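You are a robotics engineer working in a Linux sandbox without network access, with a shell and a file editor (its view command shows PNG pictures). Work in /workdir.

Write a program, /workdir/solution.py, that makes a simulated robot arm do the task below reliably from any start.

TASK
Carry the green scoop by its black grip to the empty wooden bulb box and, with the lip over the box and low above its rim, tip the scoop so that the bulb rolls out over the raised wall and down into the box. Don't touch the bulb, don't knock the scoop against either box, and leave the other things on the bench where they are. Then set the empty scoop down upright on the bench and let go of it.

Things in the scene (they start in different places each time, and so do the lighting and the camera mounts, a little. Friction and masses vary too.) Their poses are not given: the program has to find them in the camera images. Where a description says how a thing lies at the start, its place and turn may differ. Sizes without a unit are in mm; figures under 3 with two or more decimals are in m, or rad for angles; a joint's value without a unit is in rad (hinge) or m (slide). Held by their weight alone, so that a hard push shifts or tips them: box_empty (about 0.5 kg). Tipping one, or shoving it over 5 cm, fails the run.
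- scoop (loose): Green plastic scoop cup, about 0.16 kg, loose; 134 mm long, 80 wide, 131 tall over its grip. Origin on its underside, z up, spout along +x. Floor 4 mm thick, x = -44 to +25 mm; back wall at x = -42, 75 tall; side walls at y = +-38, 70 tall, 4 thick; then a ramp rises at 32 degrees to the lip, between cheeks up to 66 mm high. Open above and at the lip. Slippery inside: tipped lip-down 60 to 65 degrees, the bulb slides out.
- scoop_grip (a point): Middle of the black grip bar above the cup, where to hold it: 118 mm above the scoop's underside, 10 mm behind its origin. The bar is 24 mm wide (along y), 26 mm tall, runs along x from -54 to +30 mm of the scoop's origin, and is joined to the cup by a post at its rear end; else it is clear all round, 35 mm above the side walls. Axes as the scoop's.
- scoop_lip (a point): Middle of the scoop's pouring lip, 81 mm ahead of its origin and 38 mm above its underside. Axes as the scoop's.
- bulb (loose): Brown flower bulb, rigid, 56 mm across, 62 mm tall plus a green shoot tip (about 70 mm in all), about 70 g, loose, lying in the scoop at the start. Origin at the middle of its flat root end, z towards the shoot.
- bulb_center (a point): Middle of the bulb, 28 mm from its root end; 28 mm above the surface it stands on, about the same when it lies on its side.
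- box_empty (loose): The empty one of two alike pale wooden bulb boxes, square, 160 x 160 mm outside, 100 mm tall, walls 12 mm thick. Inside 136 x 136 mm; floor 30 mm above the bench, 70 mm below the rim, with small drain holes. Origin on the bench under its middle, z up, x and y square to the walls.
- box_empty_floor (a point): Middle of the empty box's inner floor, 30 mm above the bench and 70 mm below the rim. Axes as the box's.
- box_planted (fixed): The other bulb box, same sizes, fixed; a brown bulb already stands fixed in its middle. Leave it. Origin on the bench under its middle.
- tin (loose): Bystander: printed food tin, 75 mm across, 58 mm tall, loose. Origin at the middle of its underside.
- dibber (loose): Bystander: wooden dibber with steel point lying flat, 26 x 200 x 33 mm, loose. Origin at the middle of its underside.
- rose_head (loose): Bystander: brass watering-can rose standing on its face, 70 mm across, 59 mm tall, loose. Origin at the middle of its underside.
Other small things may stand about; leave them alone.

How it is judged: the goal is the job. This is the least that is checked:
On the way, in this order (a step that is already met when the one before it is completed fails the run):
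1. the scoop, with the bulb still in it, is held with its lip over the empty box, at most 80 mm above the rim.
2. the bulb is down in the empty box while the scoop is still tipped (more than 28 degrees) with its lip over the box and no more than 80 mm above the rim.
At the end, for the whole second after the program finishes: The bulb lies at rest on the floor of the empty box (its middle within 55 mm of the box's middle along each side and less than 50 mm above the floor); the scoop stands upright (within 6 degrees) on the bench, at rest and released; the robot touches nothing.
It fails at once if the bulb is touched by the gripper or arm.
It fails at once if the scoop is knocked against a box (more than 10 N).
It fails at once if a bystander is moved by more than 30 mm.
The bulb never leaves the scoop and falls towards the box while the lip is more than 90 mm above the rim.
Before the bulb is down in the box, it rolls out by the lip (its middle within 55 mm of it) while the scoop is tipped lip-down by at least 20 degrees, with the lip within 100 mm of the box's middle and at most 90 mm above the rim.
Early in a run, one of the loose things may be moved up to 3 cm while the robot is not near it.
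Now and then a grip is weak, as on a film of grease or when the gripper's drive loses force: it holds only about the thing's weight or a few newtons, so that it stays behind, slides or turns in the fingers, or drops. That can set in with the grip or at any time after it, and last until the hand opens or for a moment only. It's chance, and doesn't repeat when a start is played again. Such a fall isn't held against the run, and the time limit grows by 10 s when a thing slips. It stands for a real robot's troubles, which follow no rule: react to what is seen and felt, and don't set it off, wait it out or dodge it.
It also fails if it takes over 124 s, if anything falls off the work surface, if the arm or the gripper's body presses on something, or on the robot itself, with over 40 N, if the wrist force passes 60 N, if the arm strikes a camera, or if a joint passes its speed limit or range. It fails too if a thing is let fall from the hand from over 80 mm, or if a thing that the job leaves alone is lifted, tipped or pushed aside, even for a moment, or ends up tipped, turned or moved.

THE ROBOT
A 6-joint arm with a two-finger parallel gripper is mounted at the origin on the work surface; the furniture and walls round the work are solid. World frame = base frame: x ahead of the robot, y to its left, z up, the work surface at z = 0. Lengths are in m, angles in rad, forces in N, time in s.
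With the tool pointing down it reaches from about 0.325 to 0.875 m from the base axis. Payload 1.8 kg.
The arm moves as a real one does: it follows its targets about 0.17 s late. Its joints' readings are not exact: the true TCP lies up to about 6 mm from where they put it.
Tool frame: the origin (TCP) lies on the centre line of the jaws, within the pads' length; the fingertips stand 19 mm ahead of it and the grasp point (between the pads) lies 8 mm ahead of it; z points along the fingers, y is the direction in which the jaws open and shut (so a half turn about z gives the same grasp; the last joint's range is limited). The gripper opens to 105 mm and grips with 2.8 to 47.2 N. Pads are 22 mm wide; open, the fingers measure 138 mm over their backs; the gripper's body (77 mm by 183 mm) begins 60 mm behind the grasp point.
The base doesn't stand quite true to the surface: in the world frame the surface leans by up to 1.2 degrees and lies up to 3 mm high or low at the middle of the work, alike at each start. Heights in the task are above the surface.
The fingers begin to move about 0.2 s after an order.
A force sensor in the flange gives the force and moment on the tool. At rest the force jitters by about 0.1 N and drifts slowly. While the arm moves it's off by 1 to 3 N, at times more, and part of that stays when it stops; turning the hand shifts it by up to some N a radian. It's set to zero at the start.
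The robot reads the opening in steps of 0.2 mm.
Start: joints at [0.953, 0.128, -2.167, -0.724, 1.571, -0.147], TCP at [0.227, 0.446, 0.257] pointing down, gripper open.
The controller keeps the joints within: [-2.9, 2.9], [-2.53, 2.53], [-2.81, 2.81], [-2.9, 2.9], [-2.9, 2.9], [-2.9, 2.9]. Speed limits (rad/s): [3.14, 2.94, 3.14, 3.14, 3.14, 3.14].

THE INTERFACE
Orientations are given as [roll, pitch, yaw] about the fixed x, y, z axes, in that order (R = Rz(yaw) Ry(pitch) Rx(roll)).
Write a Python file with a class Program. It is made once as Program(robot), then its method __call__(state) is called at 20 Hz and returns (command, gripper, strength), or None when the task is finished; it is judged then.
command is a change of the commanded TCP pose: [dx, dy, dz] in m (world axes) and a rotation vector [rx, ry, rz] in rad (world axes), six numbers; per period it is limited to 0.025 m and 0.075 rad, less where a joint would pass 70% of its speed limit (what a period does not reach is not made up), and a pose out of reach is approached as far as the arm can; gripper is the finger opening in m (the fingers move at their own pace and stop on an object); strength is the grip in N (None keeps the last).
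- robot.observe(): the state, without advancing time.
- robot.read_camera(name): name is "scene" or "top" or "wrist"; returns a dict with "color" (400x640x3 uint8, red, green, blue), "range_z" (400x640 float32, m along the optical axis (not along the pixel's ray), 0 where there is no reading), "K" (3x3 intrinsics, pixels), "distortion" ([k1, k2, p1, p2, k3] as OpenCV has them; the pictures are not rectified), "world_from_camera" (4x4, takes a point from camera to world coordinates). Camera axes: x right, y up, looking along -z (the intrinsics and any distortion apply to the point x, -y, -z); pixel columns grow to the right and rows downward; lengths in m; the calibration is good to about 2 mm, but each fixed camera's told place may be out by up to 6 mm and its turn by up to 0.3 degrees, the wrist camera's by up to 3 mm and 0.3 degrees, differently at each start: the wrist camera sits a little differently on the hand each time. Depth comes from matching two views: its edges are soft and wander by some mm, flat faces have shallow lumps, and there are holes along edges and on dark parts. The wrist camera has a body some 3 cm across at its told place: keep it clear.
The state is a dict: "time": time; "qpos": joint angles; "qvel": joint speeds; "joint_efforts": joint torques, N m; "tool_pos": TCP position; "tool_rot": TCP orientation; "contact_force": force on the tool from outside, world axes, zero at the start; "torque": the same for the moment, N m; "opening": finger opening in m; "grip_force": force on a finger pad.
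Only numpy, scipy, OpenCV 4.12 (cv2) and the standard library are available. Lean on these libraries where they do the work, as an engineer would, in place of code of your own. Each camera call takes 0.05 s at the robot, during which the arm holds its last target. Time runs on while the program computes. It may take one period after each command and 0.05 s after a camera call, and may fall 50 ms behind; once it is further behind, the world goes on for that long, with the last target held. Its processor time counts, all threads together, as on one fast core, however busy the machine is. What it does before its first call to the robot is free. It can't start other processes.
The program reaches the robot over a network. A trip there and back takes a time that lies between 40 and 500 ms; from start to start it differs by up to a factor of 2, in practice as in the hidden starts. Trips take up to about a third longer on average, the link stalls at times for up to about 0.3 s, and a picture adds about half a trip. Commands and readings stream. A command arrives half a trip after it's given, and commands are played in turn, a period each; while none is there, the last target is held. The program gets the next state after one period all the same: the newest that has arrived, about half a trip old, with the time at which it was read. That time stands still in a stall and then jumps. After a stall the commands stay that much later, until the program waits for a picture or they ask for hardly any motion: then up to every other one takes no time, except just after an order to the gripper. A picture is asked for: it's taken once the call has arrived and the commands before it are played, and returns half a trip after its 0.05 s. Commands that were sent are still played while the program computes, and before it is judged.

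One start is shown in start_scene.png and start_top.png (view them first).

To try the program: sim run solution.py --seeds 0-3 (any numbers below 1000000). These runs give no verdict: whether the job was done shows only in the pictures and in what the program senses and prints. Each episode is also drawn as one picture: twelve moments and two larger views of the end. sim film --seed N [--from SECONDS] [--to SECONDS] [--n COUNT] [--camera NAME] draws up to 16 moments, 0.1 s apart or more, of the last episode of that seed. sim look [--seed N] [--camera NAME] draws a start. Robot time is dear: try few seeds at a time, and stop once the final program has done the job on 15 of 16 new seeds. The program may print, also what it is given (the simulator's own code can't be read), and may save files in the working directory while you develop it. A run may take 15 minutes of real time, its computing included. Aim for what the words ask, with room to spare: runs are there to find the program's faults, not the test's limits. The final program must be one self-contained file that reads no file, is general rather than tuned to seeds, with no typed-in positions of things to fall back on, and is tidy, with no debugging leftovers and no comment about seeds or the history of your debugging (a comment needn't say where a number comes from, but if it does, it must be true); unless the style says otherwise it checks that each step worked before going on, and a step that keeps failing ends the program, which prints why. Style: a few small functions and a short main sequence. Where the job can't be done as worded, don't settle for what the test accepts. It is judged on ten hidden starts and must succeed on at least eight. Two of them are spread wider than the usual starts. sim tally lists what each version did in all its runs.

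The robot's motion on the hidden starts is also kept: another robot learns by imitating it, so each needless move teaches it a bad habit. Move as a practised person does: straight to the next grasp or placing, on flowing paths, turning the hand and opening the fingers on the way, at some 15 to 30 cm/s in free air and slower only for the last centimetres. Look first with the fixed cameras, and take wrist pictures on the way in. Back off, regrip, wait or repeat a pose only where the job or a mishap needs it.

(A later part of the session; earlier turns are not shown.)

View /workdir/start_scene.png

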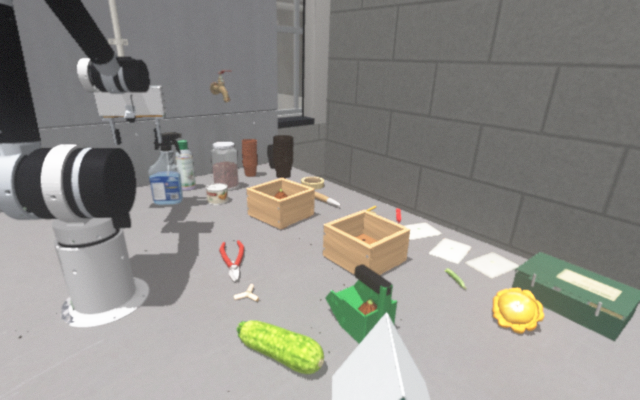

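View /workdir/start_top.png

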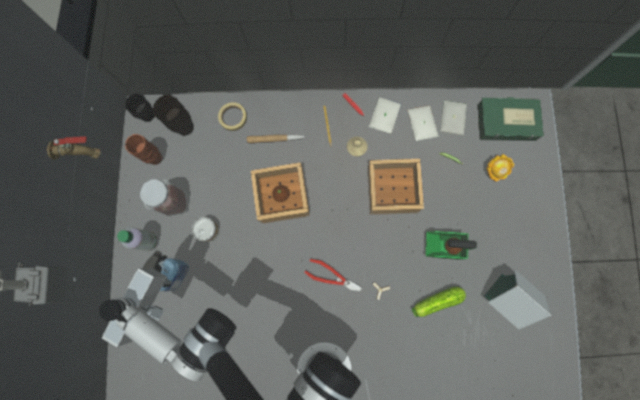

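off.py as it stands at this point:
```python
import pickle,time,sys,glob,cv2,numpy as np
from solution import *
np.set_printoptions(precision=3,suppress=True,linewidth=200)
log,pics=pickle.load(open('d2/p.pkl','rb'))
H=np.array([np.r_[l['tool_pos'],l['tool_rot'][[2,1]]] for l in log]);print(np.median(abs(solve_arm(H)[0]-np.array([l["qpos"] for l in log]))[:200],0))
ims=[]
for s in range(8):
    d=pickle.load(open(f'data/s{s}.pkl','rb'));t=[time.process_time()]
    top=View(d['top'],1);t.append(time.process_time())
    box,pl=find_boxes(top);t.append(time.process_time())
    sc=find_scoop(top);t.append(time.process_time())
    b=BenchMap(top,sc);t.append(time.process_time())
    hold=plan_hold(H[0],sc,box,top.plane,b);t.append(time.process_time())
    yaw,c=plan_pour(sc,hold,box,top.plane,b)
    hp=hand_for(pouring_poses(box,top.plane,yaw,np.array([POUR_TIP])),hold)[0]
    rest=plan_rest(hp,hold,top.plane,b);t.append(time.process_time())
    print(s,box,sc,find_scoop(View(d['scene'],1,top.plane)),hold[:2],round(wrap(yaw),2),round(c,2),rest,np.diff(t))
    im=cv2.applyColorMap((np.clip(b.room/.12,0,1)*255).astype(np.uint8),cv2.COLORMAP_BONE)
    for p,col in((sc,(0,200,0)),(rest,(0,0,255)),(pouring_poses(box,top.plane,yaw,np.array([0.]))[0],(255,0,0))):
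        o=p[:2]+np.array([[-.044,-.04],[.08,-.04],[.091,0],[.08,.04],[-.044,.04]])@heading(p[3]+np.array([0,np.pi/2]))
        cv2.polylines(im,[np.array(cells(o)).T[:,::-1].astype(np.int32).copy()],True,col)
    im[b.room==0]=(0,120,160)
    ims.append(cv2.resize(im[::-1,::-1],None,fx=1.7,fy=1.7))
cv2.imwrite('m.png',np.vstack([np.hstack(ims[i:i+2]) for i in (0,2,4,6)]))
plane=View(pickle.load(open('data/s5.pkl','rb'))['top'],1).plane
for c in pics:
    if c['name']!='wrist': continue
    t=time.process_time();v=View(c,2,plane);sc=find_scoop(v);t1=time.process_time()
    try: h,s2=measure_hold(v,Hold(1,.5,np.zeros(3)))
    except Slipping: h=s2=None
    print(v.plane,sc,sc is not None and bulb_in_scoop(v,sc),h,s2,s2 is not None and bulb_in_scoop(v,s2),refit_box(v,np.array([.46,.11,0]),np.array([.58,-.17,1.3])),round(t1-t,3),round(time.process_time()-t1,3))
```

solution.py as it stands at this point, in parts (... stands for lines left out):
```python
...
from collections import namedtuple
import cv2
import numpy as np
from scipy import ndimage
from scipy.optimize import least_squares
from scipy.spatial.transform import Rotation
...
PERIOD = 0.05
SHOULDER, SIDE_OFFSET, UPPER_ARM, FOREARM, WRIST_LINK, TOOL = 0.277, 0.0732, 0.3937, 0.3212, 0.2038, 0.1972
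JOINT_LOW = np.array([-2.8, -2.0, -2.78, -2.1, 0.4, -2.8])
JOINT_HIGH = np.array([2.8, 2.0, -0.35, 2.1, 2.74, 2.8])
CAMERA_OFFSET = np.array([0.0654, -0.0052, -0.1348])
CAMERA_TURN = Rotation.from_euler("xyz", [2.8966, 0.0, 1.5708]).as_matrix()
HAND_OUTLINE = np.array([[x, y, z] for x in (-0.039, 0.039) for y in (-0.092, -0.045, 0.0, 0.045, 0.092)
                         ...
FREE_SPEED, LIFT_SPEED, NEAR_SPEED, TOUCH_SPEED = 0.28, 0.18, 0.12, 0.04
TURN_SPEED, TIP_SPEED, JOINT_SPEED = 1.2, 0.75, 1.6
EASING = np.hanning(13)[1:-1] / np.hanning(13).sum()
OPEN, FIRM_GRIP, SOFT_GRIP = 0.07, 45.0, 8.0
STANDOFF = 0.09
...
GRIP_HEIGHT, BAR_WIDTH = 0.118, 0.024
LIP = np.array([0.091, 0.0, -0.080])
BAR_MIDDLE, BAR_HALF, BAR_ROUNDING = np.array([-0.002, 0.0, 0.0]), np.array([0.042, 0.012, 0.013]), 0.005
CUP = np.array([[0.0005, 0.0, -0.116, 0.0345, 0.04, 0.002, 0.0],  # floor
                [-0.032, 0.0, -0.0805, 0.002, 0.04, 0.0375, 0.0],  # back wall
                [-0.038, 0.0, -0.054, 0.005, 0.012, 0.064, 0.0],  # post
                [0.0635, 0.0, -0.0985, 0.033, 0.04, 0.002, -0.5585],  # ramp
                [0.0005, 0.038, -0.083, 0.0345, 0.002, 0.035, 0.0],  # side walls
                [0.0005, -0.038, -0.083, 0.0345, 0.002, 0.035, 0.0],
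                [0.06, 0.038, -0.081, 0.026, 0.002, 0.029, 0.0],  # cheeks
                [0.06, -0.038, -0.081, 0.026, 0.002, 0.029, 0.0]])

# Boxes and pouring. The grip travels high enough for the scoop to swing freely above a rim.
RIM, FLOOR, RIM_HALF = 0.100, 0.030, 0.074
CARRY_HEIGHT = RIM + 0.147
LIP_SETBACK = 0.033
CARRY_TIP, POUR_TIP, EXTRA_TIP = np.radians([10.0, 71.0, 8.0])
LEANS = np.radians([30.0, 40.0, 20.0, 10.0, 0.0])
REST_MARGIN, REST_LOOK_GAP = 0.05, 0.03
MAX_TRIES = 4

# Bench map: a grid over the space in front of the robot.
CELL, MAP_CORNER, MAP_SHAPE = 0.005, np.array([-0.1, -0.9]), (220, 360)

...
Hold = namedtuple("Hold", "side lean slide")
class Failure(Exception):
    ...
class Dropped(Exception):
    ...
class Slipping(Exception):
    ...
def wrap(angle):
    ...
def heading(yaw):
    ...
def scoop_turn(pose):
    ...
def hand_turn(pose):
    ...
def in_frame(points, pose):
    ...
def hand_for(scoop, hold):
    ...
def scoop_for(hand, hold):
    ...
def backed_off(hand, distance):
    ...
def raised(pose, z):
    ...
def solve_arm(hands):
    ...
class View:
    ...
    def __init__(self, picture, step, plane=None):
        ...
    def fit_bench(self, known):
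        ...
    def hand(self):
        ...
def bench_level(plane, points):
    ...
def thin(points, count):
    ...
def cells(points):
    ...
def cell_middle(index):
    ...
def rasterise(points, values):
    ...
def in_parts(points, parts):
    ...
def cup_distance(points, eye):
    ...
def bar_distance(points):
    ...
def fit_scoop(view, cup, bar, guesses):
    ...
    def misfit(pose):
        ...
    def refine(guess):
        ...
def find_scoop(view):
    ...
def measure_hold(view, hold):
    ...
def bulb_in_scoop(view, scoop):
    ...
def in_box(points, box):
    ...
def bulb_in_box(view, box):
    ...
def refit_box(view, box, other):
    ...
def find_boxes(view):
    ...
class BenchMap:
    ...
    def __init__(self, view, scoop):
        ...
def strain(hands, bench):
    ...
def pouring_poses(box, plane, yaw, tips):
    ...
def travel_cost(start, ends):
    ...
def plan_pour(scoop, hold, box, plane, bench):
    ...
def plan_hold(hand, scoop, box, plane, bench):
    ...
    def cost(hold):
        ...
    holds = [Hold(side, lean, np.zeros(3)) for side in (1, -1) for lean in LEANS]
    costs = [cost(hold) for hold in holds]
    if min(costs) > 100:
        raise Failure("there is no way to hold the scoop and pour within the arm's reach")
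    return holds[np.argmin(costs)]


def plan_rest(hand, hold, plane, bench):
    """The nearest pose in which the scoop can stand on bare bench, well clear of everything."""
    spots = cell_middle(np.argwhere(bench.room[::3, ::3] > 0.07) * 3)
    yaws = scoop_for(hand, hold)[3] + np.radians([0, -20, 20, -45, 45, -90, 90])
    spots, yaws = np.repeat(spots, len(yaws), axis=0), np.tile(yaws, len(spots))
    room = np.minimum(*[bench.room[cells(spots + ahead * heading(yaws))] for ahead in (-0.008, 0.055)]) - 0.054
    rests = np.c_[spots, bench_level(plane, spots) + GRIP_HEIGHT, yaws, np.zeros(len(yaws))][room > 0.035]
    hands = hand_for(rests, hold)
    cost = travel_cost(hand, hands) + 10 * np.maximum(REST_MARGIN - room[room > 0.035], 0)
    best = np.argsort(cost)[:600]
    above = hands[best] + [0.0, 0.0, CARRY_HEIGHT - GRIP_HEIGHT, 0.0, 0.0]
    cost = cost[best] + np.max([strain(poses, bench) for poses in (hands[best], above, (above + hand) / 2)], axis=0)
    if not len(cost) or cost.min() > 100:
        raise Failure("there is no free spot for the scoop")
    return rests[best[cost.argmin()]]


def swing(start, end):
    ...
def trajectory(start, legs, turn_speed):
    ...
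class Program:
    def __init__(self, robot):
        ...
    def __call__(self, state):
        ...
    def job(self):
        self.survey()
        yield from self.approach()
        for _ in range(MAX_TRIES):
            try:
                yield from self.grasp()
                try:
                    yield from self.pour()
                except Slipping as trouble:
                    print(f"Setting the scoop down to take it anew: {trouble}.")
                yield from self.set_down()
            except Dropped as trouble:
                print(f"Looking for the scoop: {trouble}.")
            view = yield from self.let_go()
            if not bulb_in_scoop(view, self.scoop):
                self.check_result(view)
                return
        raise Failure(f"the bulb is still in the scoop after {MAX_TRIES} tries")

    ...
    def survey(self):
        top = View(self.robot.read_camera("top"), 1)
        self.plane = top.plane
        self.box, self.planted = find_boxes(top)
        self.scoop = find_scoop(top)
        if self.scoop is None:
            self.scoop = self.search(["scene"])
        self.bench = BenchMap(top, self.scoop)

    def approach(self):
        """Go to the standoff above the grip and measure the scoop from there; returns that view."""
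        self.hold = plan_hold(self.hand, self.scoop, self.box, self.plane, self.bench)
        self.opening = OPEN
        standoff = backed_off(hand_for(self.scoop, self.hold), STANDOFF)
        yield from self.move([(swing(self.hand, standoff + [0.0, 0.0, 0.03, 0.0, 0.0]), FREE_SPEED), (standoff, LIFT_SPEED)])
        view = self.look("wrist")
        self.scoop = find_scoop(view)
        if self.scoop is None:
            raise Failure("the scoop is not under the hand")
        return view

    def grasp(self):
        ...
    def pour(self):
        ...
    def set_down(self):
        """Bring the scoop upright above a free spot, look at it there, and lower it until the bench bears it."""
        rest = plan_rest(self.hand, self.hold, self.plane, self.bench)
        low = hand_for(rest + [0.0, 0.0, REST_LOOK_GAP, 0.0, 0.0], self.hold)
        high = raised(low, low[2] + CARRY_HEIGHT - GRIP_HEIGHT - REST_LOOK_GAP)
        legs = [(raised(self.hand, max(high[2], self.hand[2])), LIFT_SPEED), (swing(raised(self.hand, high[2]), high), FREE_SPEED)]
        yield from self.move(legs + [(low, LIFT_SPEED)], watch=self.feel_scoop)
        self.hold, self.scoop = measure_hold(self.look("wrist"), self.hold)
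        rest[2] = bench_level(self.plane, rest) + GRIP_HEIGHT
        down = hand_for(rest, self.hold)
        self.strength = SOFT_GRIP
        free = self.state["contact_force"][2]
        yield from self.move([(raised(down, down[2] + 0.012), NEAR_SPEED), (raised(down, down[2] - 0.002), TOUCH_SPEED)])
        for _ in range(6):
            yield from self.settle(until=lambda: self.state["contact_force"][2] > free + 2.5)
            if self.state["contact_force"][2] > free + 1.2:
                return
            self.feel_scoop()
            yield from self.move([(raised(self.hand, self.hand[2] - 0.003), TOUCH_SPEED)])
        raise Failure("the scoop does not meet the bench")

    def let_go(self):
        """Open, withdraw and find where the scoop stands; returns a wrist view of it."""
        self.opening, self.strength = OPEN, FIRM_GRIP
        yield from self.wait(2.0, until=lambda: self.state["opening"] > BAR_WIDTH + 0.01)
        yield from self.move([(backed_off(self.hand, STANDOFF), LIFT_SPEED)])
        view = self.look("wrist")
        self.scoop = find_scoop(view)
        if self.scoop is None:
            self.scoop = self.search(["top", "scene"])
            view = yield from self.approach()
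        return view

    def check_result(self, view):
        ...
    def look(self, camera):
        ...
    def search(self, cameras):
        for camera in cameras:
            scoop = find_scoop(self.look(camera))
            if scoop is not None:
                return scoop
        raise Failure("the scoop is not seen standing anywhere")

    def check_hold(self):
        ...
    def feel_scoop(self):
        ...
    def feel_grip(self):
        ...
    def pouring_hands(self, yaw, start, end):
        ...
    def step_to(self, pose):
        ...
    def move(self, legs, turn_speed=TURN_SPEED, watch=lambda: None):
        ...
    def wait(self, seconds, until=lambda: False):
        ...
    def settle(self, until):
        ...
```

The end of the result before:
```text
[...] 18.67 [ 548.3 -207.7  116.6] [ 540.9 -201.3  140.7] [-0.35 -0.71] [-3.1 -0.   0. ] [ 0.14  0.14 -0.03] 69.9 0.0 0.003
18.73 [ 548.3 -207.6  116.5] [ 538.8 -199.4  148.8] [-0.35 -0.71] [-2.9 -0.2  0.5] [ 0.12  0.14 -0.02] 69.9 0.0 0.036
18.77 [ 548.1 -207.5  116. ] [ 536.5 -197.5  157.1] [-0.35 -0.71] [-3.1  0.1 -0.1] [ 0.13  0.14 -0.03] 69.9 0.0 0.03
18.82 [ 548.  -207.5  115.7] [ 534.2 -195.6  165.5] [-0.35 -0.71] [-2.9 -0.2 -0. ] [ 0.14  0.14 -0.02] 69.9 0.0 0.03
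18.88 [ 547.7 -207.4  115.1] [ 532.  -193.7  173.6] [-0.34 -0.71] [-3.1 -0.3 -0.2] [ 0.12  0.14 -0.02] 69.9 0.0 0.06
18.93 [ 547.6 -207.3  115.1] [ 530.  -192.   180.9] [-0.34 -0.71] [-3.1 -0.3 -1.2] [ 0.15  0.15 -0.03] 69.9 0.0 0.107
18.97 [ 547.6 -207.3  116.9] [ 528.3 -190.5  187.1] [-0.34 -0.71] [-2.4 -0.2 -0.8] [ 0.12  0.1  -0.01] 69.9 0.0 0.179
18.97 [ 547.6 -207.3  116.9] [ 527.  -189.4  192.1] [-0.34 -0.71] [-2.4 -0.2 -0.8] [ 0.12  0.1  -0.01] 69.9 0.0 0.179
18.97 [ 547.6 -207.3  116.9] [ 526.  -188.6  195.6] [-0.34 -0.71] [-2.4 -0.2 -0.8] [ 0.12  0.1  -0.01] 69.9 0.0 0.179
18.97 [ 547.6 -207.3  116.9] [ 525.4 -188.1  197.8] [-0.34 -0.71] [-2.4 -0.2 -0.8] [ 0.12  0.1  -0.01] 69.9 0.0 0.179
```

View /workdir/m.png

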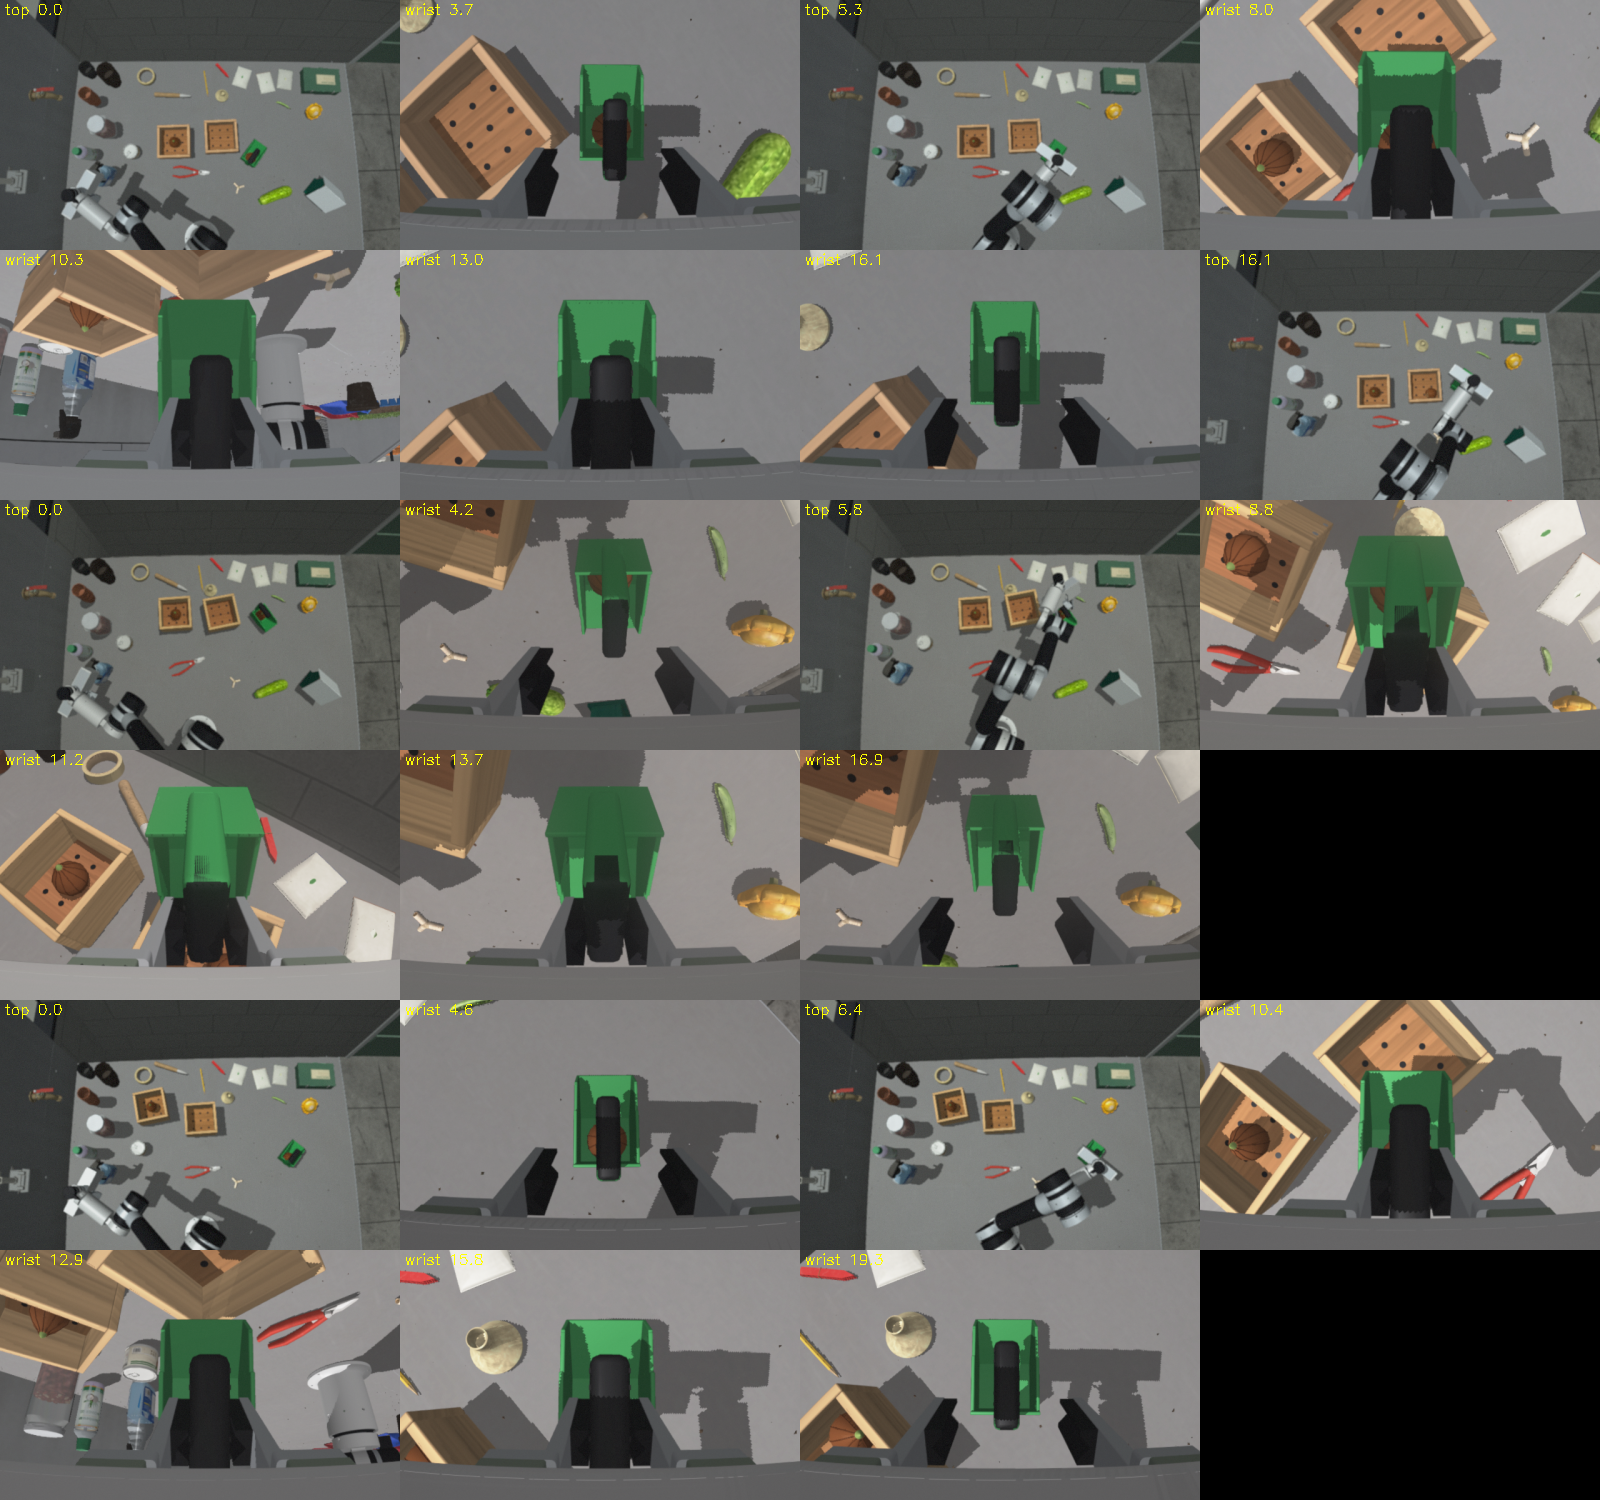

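```bash
cd /workdir; python3 - <<'E'
s=open('solution.py').read()
s=s.replace("def plan_rest(hand, hold, plane, bench):","def plan_rest(hand, hold, box, plane, bench):").replace("plan_rest(self.hand, self.hold, self.plane","plan_rest(self.hand, self.hold, self.box, self.plane")
s=s.replace("""    room = np.minimum(*[bench.room[cells(spots + ahead * heading(yaws))] for ahead in (-0.008, 0.055)]) - 0.054
""","""    discs = [spots + ahead * heading(yaws) for ahead in (-0.008, 0.055)]  # two discs cover the scoop
    room = np.min([np.minimum(bench.room[cells(disc)], in_box(disc, box) - RIM_HALF) for disc in discs], axis=0) - 0.054
""")
s=s.replace("LEANS = np.radians([30.0, 40.0, 20.0, 10.0, 0.0])","LEANS = np.radians([30.0, 20.0, 10.0, 0.0, -10.0])")
s=s.replace("""        yield from self.approach()
        for _ in range(MAX_TRIES):
            try:
""","""        for _ in range(MAX_TRIES):
            yield from self.approach()
            try:
""")
s=s.replace("""        \"\"\"Go to the standoff above the grip and measure the scoop from there; returns that view.\"\"\"""","""        \"\"\"Go to the standoff above the grip, unless the hand is there already, and measure the scoop from there.\"\"\"""")
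s=s.replace("""        yield from self.move([(swing(self.hand, standoff +""","""        if travel_cost(self.hand, standoff) < 0.04:
            return
        yield from self.move([(swing(self.hand, standoff +""")
s=s.replace("""        view = self.look("wrist")
        self.scoop = find_scoop(view)
        if self.scoop is None:
            raise Failure("the scoop is not under the hand")
        return view
""","""        self.search(["wrist"])
""")
s=s.replace("""        view = self.look("wrist")
        self.scoop = find_scoop(view)
        if self.scoop is None:
            self.scoop = self.search(["top", "scene"])
            view = yield from self.approach()
        return view
""","""        return self.search(["wrist", "top", "scene"])
""").replace("returns a wrist view of it","returns a view of it")
s=s.replace("""            self.scoop = self.search(["scene"])""","""            self.search(["scene"])""")
s=s.replace("""        for camera in cameras:
            scoop = find_scoop(self.look(camera))
            if scoop is not None:
                return scoop
""","""        \"\"\"Find the scoop with the first of the cameras that shows it; returns that view.\"\"\"
        for camera in cameras:
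            view = self.look(camera)
            self.scoop = find_scoop(view)
            if self.scoop is not None:
                return view
""")
open('solution.py','w').write(s)
E
cat > plantest.py <<'E'
import pickle,numpy as np
from solution import *
np.set_printoptions(precision=2,suppress=True,linewidth=200)
rng=np.random.default_rng(0)
maps=[]
for s in range(8):
    top=View(pickle.load(open(f'data/s{s}.pkl','rb'))['top'],1);sc=find_scoop(top);maps.append((top.plane,BenchMap(top,sc),find_boxes(top)[0],sc))
h0=np.array([.2265,.4452,.2566,1.1,0]);stats=[]
for i in range(400):
    plane,b,box,sc=maps[i%8]
    box=box+np.r_[rng.uniform(-.06,.06,2),0]
    while 1:
        sc=np.r_[rng.uniform(.28,.7),rng.uniform(-.55,-.15),.118,rng.uniform(-np.pi,np.pi),0,0]
        if b.room[cells(sc)]>.07 and b.room[cells(sc[:2]+.06*heading(sc[3]))]>.055 and .36<np.hypot(*sc[:2])<.8: break
    try:
        hold=plan_hold(h0,sc,box,plane,b);yaw,c=plan_pour(sc,hold,box,plane,b)
        g=hand_for(sc,hold);so=backed_off(g,STANDOFF)
        T=[trajectory(h0,[(swing(h0,so+[0,0,.03,0,0]),.28),(so,.18),(g,.12)],1.2)]
        tips=hand_for(pouring_poses(box,plane,yaw,np.linspace(CARRY_TIP,POUR_TIP,8)),hold);li=raised(g,tips[0,2])
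        T.append(trajectory(g,[(li,.18),(swing(li,tips[0]),.28)],1.2));T.append(trajectory(tips[0],[(tips,.12)],.75))
        rest=plan_rest(tips[-1],hold,box,plane,b);low=hand_for(rest,hold);high=raised(low,.247)
        T.append(trajectory(tips[-1],[(swing(tips[-1],high),.28),(low,.18),(backed_off(low,STANDOFF),.18)],1.2))
        A=np.vstack(T);q,j4=solve_arm(A);m=np.minimum(q-JOINT_LOW,JOINT_HIGH-q).min(0);st=strain(A[12:],b).max()
        stats.append(np.r_[hold.side,hold.lean,c,m,abs(np.diff(q,axis=0)).max()*20,st,len(A)/20,abs(wrap(yaw-sc[3])),np.linalg.norm(rest[:2]-tips[-1,:2]),j4[:,2].min()])
        if st>1 or m.min()<.02: print(i,sc,box,stats[-1])
    except Failure as e: print(i,sc,box,e)
S=np.array(stats);print('side lean cost m1..m6 qd strain T dyaw restdist j4z');print(np.percentile(S,[0,5,50,95,100],axis=0))
E
OMP_NUM_THREADS=1 python3 plantest.py; cat solution.py dbg_tail.py > dbg.py; sim run dbg.py --seeds 3-8 | cut -c1-190
```

```text
133 [ 0.34 -0.53  0.12  2.08  0.    0.  ] [0.43 0.12 0.09] there is no way to hold the scoop and pour within the arm's reach
302 [ 0.38 -0.41  0.12 -1.57  0.    0.  ] [ 0.56  0.21 -0.04] [ -1.     0.35   0.8    1.85   1.26   0.18   0.38   0.43   0.32   1.45 101.87  13.05   0.52   0.23   0.25]
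side lean cost m1..m6 qd strain T dyaw restdist j4z
[[ -1.    -0.17   0.07   1.49   0.95   0.03   0.17   0.08   0.22   1.06   0.    10.25   0.     0.17   0.19]
 [ -1.     0.17   0.19   1.65   1.03   0.18   0.3    0.38   0.34   1.13   0.    10.8    0.     0.18   0.21]
 [ -1.     0.52   0.41   1.85   1.2    0.23   0.62   0.53   1.35   1.47   0.12  11.9    0.17   0.23   0.3 ]
 [  1.     0.52   0.7    1.85   1.4    0.45   1.15   0.71   1.86   1.61   0.42  13.05   1.57   0.29   0.36]
 [  1.     0.52   1.31   1.85   1.55   0.55   1.37   1.1    2.41   1.65 101.87  13.9    2.62   0.32   0.39]]
seed 3: ran (19.47 s, 0.22 s of it while the program computed)
  peaks (forces smoothed over 0.04 s; joint_speed as a share of its limit): {'wrist_N': 6.62, 'joint_speed': 0.51}
  printed:
    log 19601003_1477
    4.2 approach scoop [ 0.392 -0.321  0.118  0.093 -0.007  0.006] hold (1, 0.349, array([0., 0., 0.])) box [ 0.53  -0.049  0.038] lvl -0.0034 F [ 1.4 -2.   0.5] 0 0.0699
    6.7 grasp scoop [ 0.392 -0.321  0.118  0.093 -0.007  0.006] hold (1, 0.349, array([0., 0., 0.])) box [ 0.55  -0.056  0.043] lvl -0.0034 F [-0.4 -1.9  2.1] 45 0.0237
    8.8 check scoop [ 0.444 -0.089  0.244  0.265  0.169  0.002] hold (1, 0.348, array([-0.001, -0.   ,  0.002])) box [ 0.55  -0.056  0.043] lvl -0.0022 F [ 0.5 -2.2 -1.8] 45 0.0237
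    11.4 check scoop [ 0.564 -0.049  0.251  0.277  1.217  0.009] hold (1, 0.347, array([-0.001,  0.   ,  0.002])) box [ 0.551 -0.052  0.044] lvl -0.0033 F [-0.1 -1.1 -2.2] 45 0.0237
    11.4 pour scoop [ 0.564 -0.049  0.251  0.277  1.217  0.009] hold (1, 0.347, array([-0.001,  0.   ,  0.002])) box [ 0.551 -0.052  0.044] lvl -0.0033 F [-0.1 -1.1 -2.2] 45 0.0237
    15.9 set_down scoop [ 0.596 -0.249  0.154  0.272 -0.002  0.007] hold (1, 0.344, array([-0.001,  0.001,  0.002])) box [ 0.551 -0.052  0.044] lvl -0.0041 F [-0.7 -1.   2.6] 8 0.0239
    17.5 let_go scoop [ 0.592 -0.252  0.118  0.268 -0.01   0.005] hold (1, 0.344, array([-0.001,  0.001,  0.002])) box [ 0.551 -0.052  0.044] lvl -0.004 F [ 0.5 -1.5 -0.8] 0 0.0699
    Done: the bulb is in the box and the scoop stands on the bench.
seed 4: ran (18.64 s, 0.21 s of it while the program computed)
  peaks (forces smoothed over 0.04 s; joint_speed as a share of its limit): {'wrist_N': 6.2, 'joint_speed': 0.37}
  printed:
    log 19601075_1474
    4.0 approach scoop [ 0.538 -0.335  0.113  3.891 -0.003 -0.012] hold (-1, 0.524, array([0., 0., 0.])) box [ 0.574 -0.136  1.47 ] lvl -0.0075 F [1.  1.2 1.1] 0 0.0699
    6.5 grasp scoop [ 0.538 -0.335  0.113  3.891 -0.003 -0.012] hold (-1, 0.524, array([0., 0., 0.])) box [ 0.591 -0.144  1.46 ] lvl -0.0075 F [0.5 2.6 2.1] 45 0.0237
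    8.8 check scoop [ 0.668 -0.077  0.241  3.898  0.172 -0.013] hold (-1, 0.523, array([0.   , 0.   , 0.001])) box [ 0.591 -0.144  1.46 ] lvl -0.007 F [ 0.6  2.1 -1.7] 45 0.0237
    11.2 check scoop [ 0.599 -0.149  0.246  3.909  1.206  0.01 ] hold (-1, 0.502, array([ 0.   , -0.   ,  0.001])) box [ 0.603 -0.145  1.457] lvl -0.0055 F [-1.3  0.8 -3.8] 45 0.0237
    11.2 pour scoop [ 0.599 -0.149  0.246  3.909  1.206  0.01 ] hold (-1, 0.502, array([ 0.   , -0.   ,  0.001])) box [ 0.603 -0.145  1.457] lvl -0.0055 F [-1.3  0.8 -3.8] 45 0.0237
    15.3 set_down scoop [ 0.577 -0.345  0.149  3.894  0.01  -0.01 ] hold (-1, 0.509, array([0.   , 0.001, 0.001])) box [ 0.603 -0.145  1.457] lvl -0.0076 F [0.5 2.2 2.8] 8 0.0239
    16.9 let_go scoop [ 0.578 -0.343  0.113  3.896 -0.002 -0.01 ] hold (-1, 0.509, array([0.   , 0.001, 0.001])) box [ 0.603 -0.145  1.457] lvl -0.0078 F [0.5 2.6 1.6] 0 0.0699
    Done: the bulb is in the box and the scoop stands on the bench.
seed 5: ran (22.47 s, 0.27 s of it while the program computed)
  peaks (forces smoothed over 0.04 s; joint_speed as a share of its limit): {'wrist_N': 6.25, 'joint_speed': 0.34}
  printed:
    log 19601192_1475
    5.0 approach scoop [ 0.522 -0.471  0.116  1.065 -0.008 -0.015] hold (1, 0.524, array([0., 0., 0.])) box [0.482 0.107 0.094] lvl -0.0063 F [-2.1 -2.4  0.1] 0 0.0699
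    7.7 grasp scoop [ 0.522 -0.471  0.116  1.065 -0.008 -0.015] hold (1, 0.524, array([0., 0., 0.])) box [0.456 0.12  0.067] lvl -0.0063 F [-2.2 -2.9  0.4] 45 0.0237
    10.7 check scoop [0.423 0.011 0.244 1.232 0.176 0.006] hold (1, 0.531, array([-0.001,  0.001,  0.001])) box [0.456 0.12  0.067] lvl -0.0053 F [-0.5 -1.8 -1.2] 45 0.0237
    13.4 check scoop [ 0.461  0.135  0.246  1.203  1.208 -0.035] hold (1, 0.52, array([-0.001,  0.001,  0.001])) box [0.458 0.122 0.078] lvl -0.0075 F [ 0.2  2.7 -3.2] 45 0.0237
    13.4 pour scoop [ 0.461  0.135  0.246  1.203  1.208 -0.035] hold (1, 0.52, array([-0.001,  0.001,  0.001])) box [0.458 0.122 0.078] lvl -0.0075 F [ 0.2  2.7 -3.2] 45 0.0237
    17.9 set_down scoop [ 0.637  0.322  0.148  1.242  0.007 -0.003] hold (1, 0.527, array([-0.001,  0.001,  0.001])) box [0.458 0.122 0.078] lvl -0.0065 F [-2.5 -3.5  3.1] 8 0.0239
    19.7 let_go scoop [ 0.639  0.319  0.115  1.234 -0.002  0.002] hold (1, 0.527, array([-0.001,  0.001,  0.001])) box [0.458 0.122 0.078] lvl -0.0064 F [-1.1 -2.3 -0.4] 0 0.0699
    Done: the bulb is in the box and the scoop stands on the bench.
seed 6: ran (21.13 s, 0.21 s of it while the program computed)
  peaks (forces smoothed over 0.04 s; joint_speed as a share of its limit): {'wrist_N': 6.78, 'joint_speed': 0.38}
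  printed:
    log 19600943_1473
    4.5 approach scoop [ 0.436 -0.365  0.118  1.846 -0.011 -0.019] hold (-1, 0.524, array([0., 0., 0.])) box [ 0.617  0.21  -0.04 ] lvl -0.0059 F [-0.4 -6.6 -2.1] 0 0.0699
    7.1 grasp scoop [ 0.436 -0.365  0.118  1.846 -0.011 -0.019] hold (-1, 0.524, array([0., 0., 0.])) box [ 0.641  0.207 -0.031] lvl -0.0059 F [-0.4 -6.7 -4.2] 45 0.0237
    10.2 check scoop [ 0.665  0.099  0.246  1.845  0.172 -0.014] hold (-1, 0.524, array([0.001, 0.002, 0.001])) box [ 0.641  0.207 -0.031] lvl -0.005 F [-0.4 -7.9 -3.6] 45 0.0237
    12.8 check scoop [ 0.641  0.222  0.248  1.834  1.218 -0.02 ] hold (-1, 0.515, array([0.   , 0.001, 0.001])) box [ 0.643  0.208 -0.029] lvl -0.007 F [-0.9 -8.5  1.2] 45 0.0237
    12.8 pour scoop [ 0.641  0.222  0.248  1.834  1.218 -0.02 ] hold (-1, 0.515, array([0.   , 0.001, 0.001])) box [ 0.643  0.208 -0.029] lvl -0.007 F [-0.9 -8.5  1.2] 45 0.0237
    17.4 set_down scoop [ 0.428  0.201  0.148  1.856  0.003 -0.004] hold (-1, 0.513, array([0.001, 0.001, 0.001])) box [ 0.643  0.208 -0.029] lvl -0.003 F [-1.7 -7.   1.6] 8 0.0239
    19.1 let_go scoop [ 0.43   0.198  0.118  1.847 -0.008 -0.004] hold (-1, 0.513, array([0.001, 0.001, 0.001])) box [ 0.643  0.208 -0.029] lvl -0.0028 F [-1.5 -6.8 -1.2] 0 0.0699
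    Done: the bulb is in the box and the scoop stands on the bench.
seed 7: ran (21.67 s, 0.28 s of it while the program computed)
  peaks (forces smoothed over 0.04 s; joint_speed as a share of its limit): {'wrist_N': 6.19, 'joint_speed': 0.39}
  printed:
    log 19623940_1505
    4.4 approach scoop [ 0.631 -0.282  0.117  2.026 -0.012 -0.007] hold (-1, 0.524, array([0., 0., 0.])) box [0.531 0.018 1.448] lvl -0.0087 F [-1.2 -6.1 -0.3] 0 0.0699
    7.1 grasp scoop [ 0.631 -0.282  0.117  2.026 -0.012 -0.007] hold (-1, 0.524, array([0., 0., 0.])) box [0.517 0.01  1.439] lvl -0.0087 F [-2.6 -4.3 -1.4] 45 0.0237
    9.1 check scoop [ 0.57  -0.092  0.25   2.035  0.171 -0.002] hold (-1, 0.523, array([ 0.001, -0.001,  0.   ])) box [0.517 0.01  1.439] lvl -0.0082 F [-2.1 -4.5 -4.1] 45 0.0237
    11.7 check scoop [0.516 0.018 0.246 2.049 1.228 0.017] hold (-1, 0.52, array([ 0.001, -0.001,  0.   ])) box [0.521 0.007 1.445] lvl -0.0108 F [-3.8 -1.9 -0.4] 45 0.0237
    11.7 pour scoop [0.516 0.018 0.246 2.049 1.228 0.017] hold (-1, 0.52, array([ 0.001, -0.001,  0.   ])) box [0.521 0.007 1.445] lvl -0.0108 F [-3.8 -1.9 -0.4] 45 0.0237
    16.6 set_down scoop [0.576 0.217 0.148 2.037 0.001 0.007] hold (-1, 0.517, array([ 0.001, -0.001,  0.   ])) box [0.521 0.007 1.445] lvl -0.0086 F [-3.5 -5.5  2.1] 8 0.0239
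    18.3 let_go scoop [ 0.579  0.213  0.116  2.027 -0.011  0.002] hold (-1, 0.517, array([ 0.001, -0.001,  0.   ])) box [0.521 0.007 1.445] lvl -0.0085 F [-2.6 -5.4 -1.7] 0 0.0699
    Done: the bulb is in the box and the scoop stands on the bench.
seed 8: ran (19.36 s, 0.23 s of it while the program computed)
  peaks (forces smoothed over 0.04 s; joint_speed as a share of its limit): {'wrist_N': 19.56, 'joint_speed': 0.46}
  printed:
    log 19625463_1508
    4.4 approach scoop [ 0.587 -0.305  0.117  2.654 -0.006 -0.001] hold (-1, 0.524, array([0., 0., 0.])) box [0.477 0.195 0.109] lvl -0.0039 F [-0.1  7.7  2.3] 0 0.0699
    6.7 grasp scoop [ 0.587 -0.305  0.117  2.654 -0.006 -0.001] hold (-1, 0.524, array([0., 0., 0.])) box [0.492 0.197 0.096] lvl -0.0039 F [0.9 8.1 1.2] 45 0.0237
    9.5 check scoop [ 0.578  0.127  0.25   2.489  0.175 -0.012] hold (-1, 0.52, array([ 0.   , -0.   ,  0.001])) box [0.492 0.197 0.096] lvl -0.0033 F [-0.5  9.8 -0.3] 45 0.0237
    11.9 check scoop [0.49  0.21  0.245 2.494 1.216 0.003] hold (-1, 0.516, array([ 0.   , -0.   ,  0.001])) box [0.499 0.201 0.114] lvl -0.0048 F [-0.2  9.4 -5.4] 45 0.0237
    11.9 pour scoop [0.49  0.21  0.245 2.494 1.216 0.003] hold (-1, 0.516, array([ 0.   , -0.   ,  0.001])) box [0.499 0.201 0.114] lvl -0.0048 F [-0.2  9.4 -5.4] 45 0.0237
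    15.9 set_down scoop [0.682 0.335 0.15  2.132 0.003 0.001] hold (-1, 0.516, array([ 0.   , -0.001,  0.001])) box [0.499 0.201 0.114] lvl -0.0046 F [ 1.   8.6 10.1] 8 0.0239
    17.5 let_go scoop [ 0.686  0.334  0.117  2.129 -0.006 -0.   ] hold (-1, 0.516, array([ 0.   , -0.001,  0.001])) box [0.499 0.201 0.114] lvl -0.0044 F [1.5 8.3 2.7] 0 0.0699
    Done: the bulb is in the box and the scoop stands on the bench.
seed 3 drawn, picture: /workdir/pics/film_19_3.png
seed 4 drawn, picture: /workdir/pics/film_19_4.png
seed 5 drawn, picture: /workdir/pics/film_19_5.png
seed 6 drawn, picture: /workdir/pics/film_19_6.png
seed 7 drawn, picture: /workdir/pics/film_19_7.png
seed 8 drawn, picture: /workdir/pics/film_19_8.png
6 run
```

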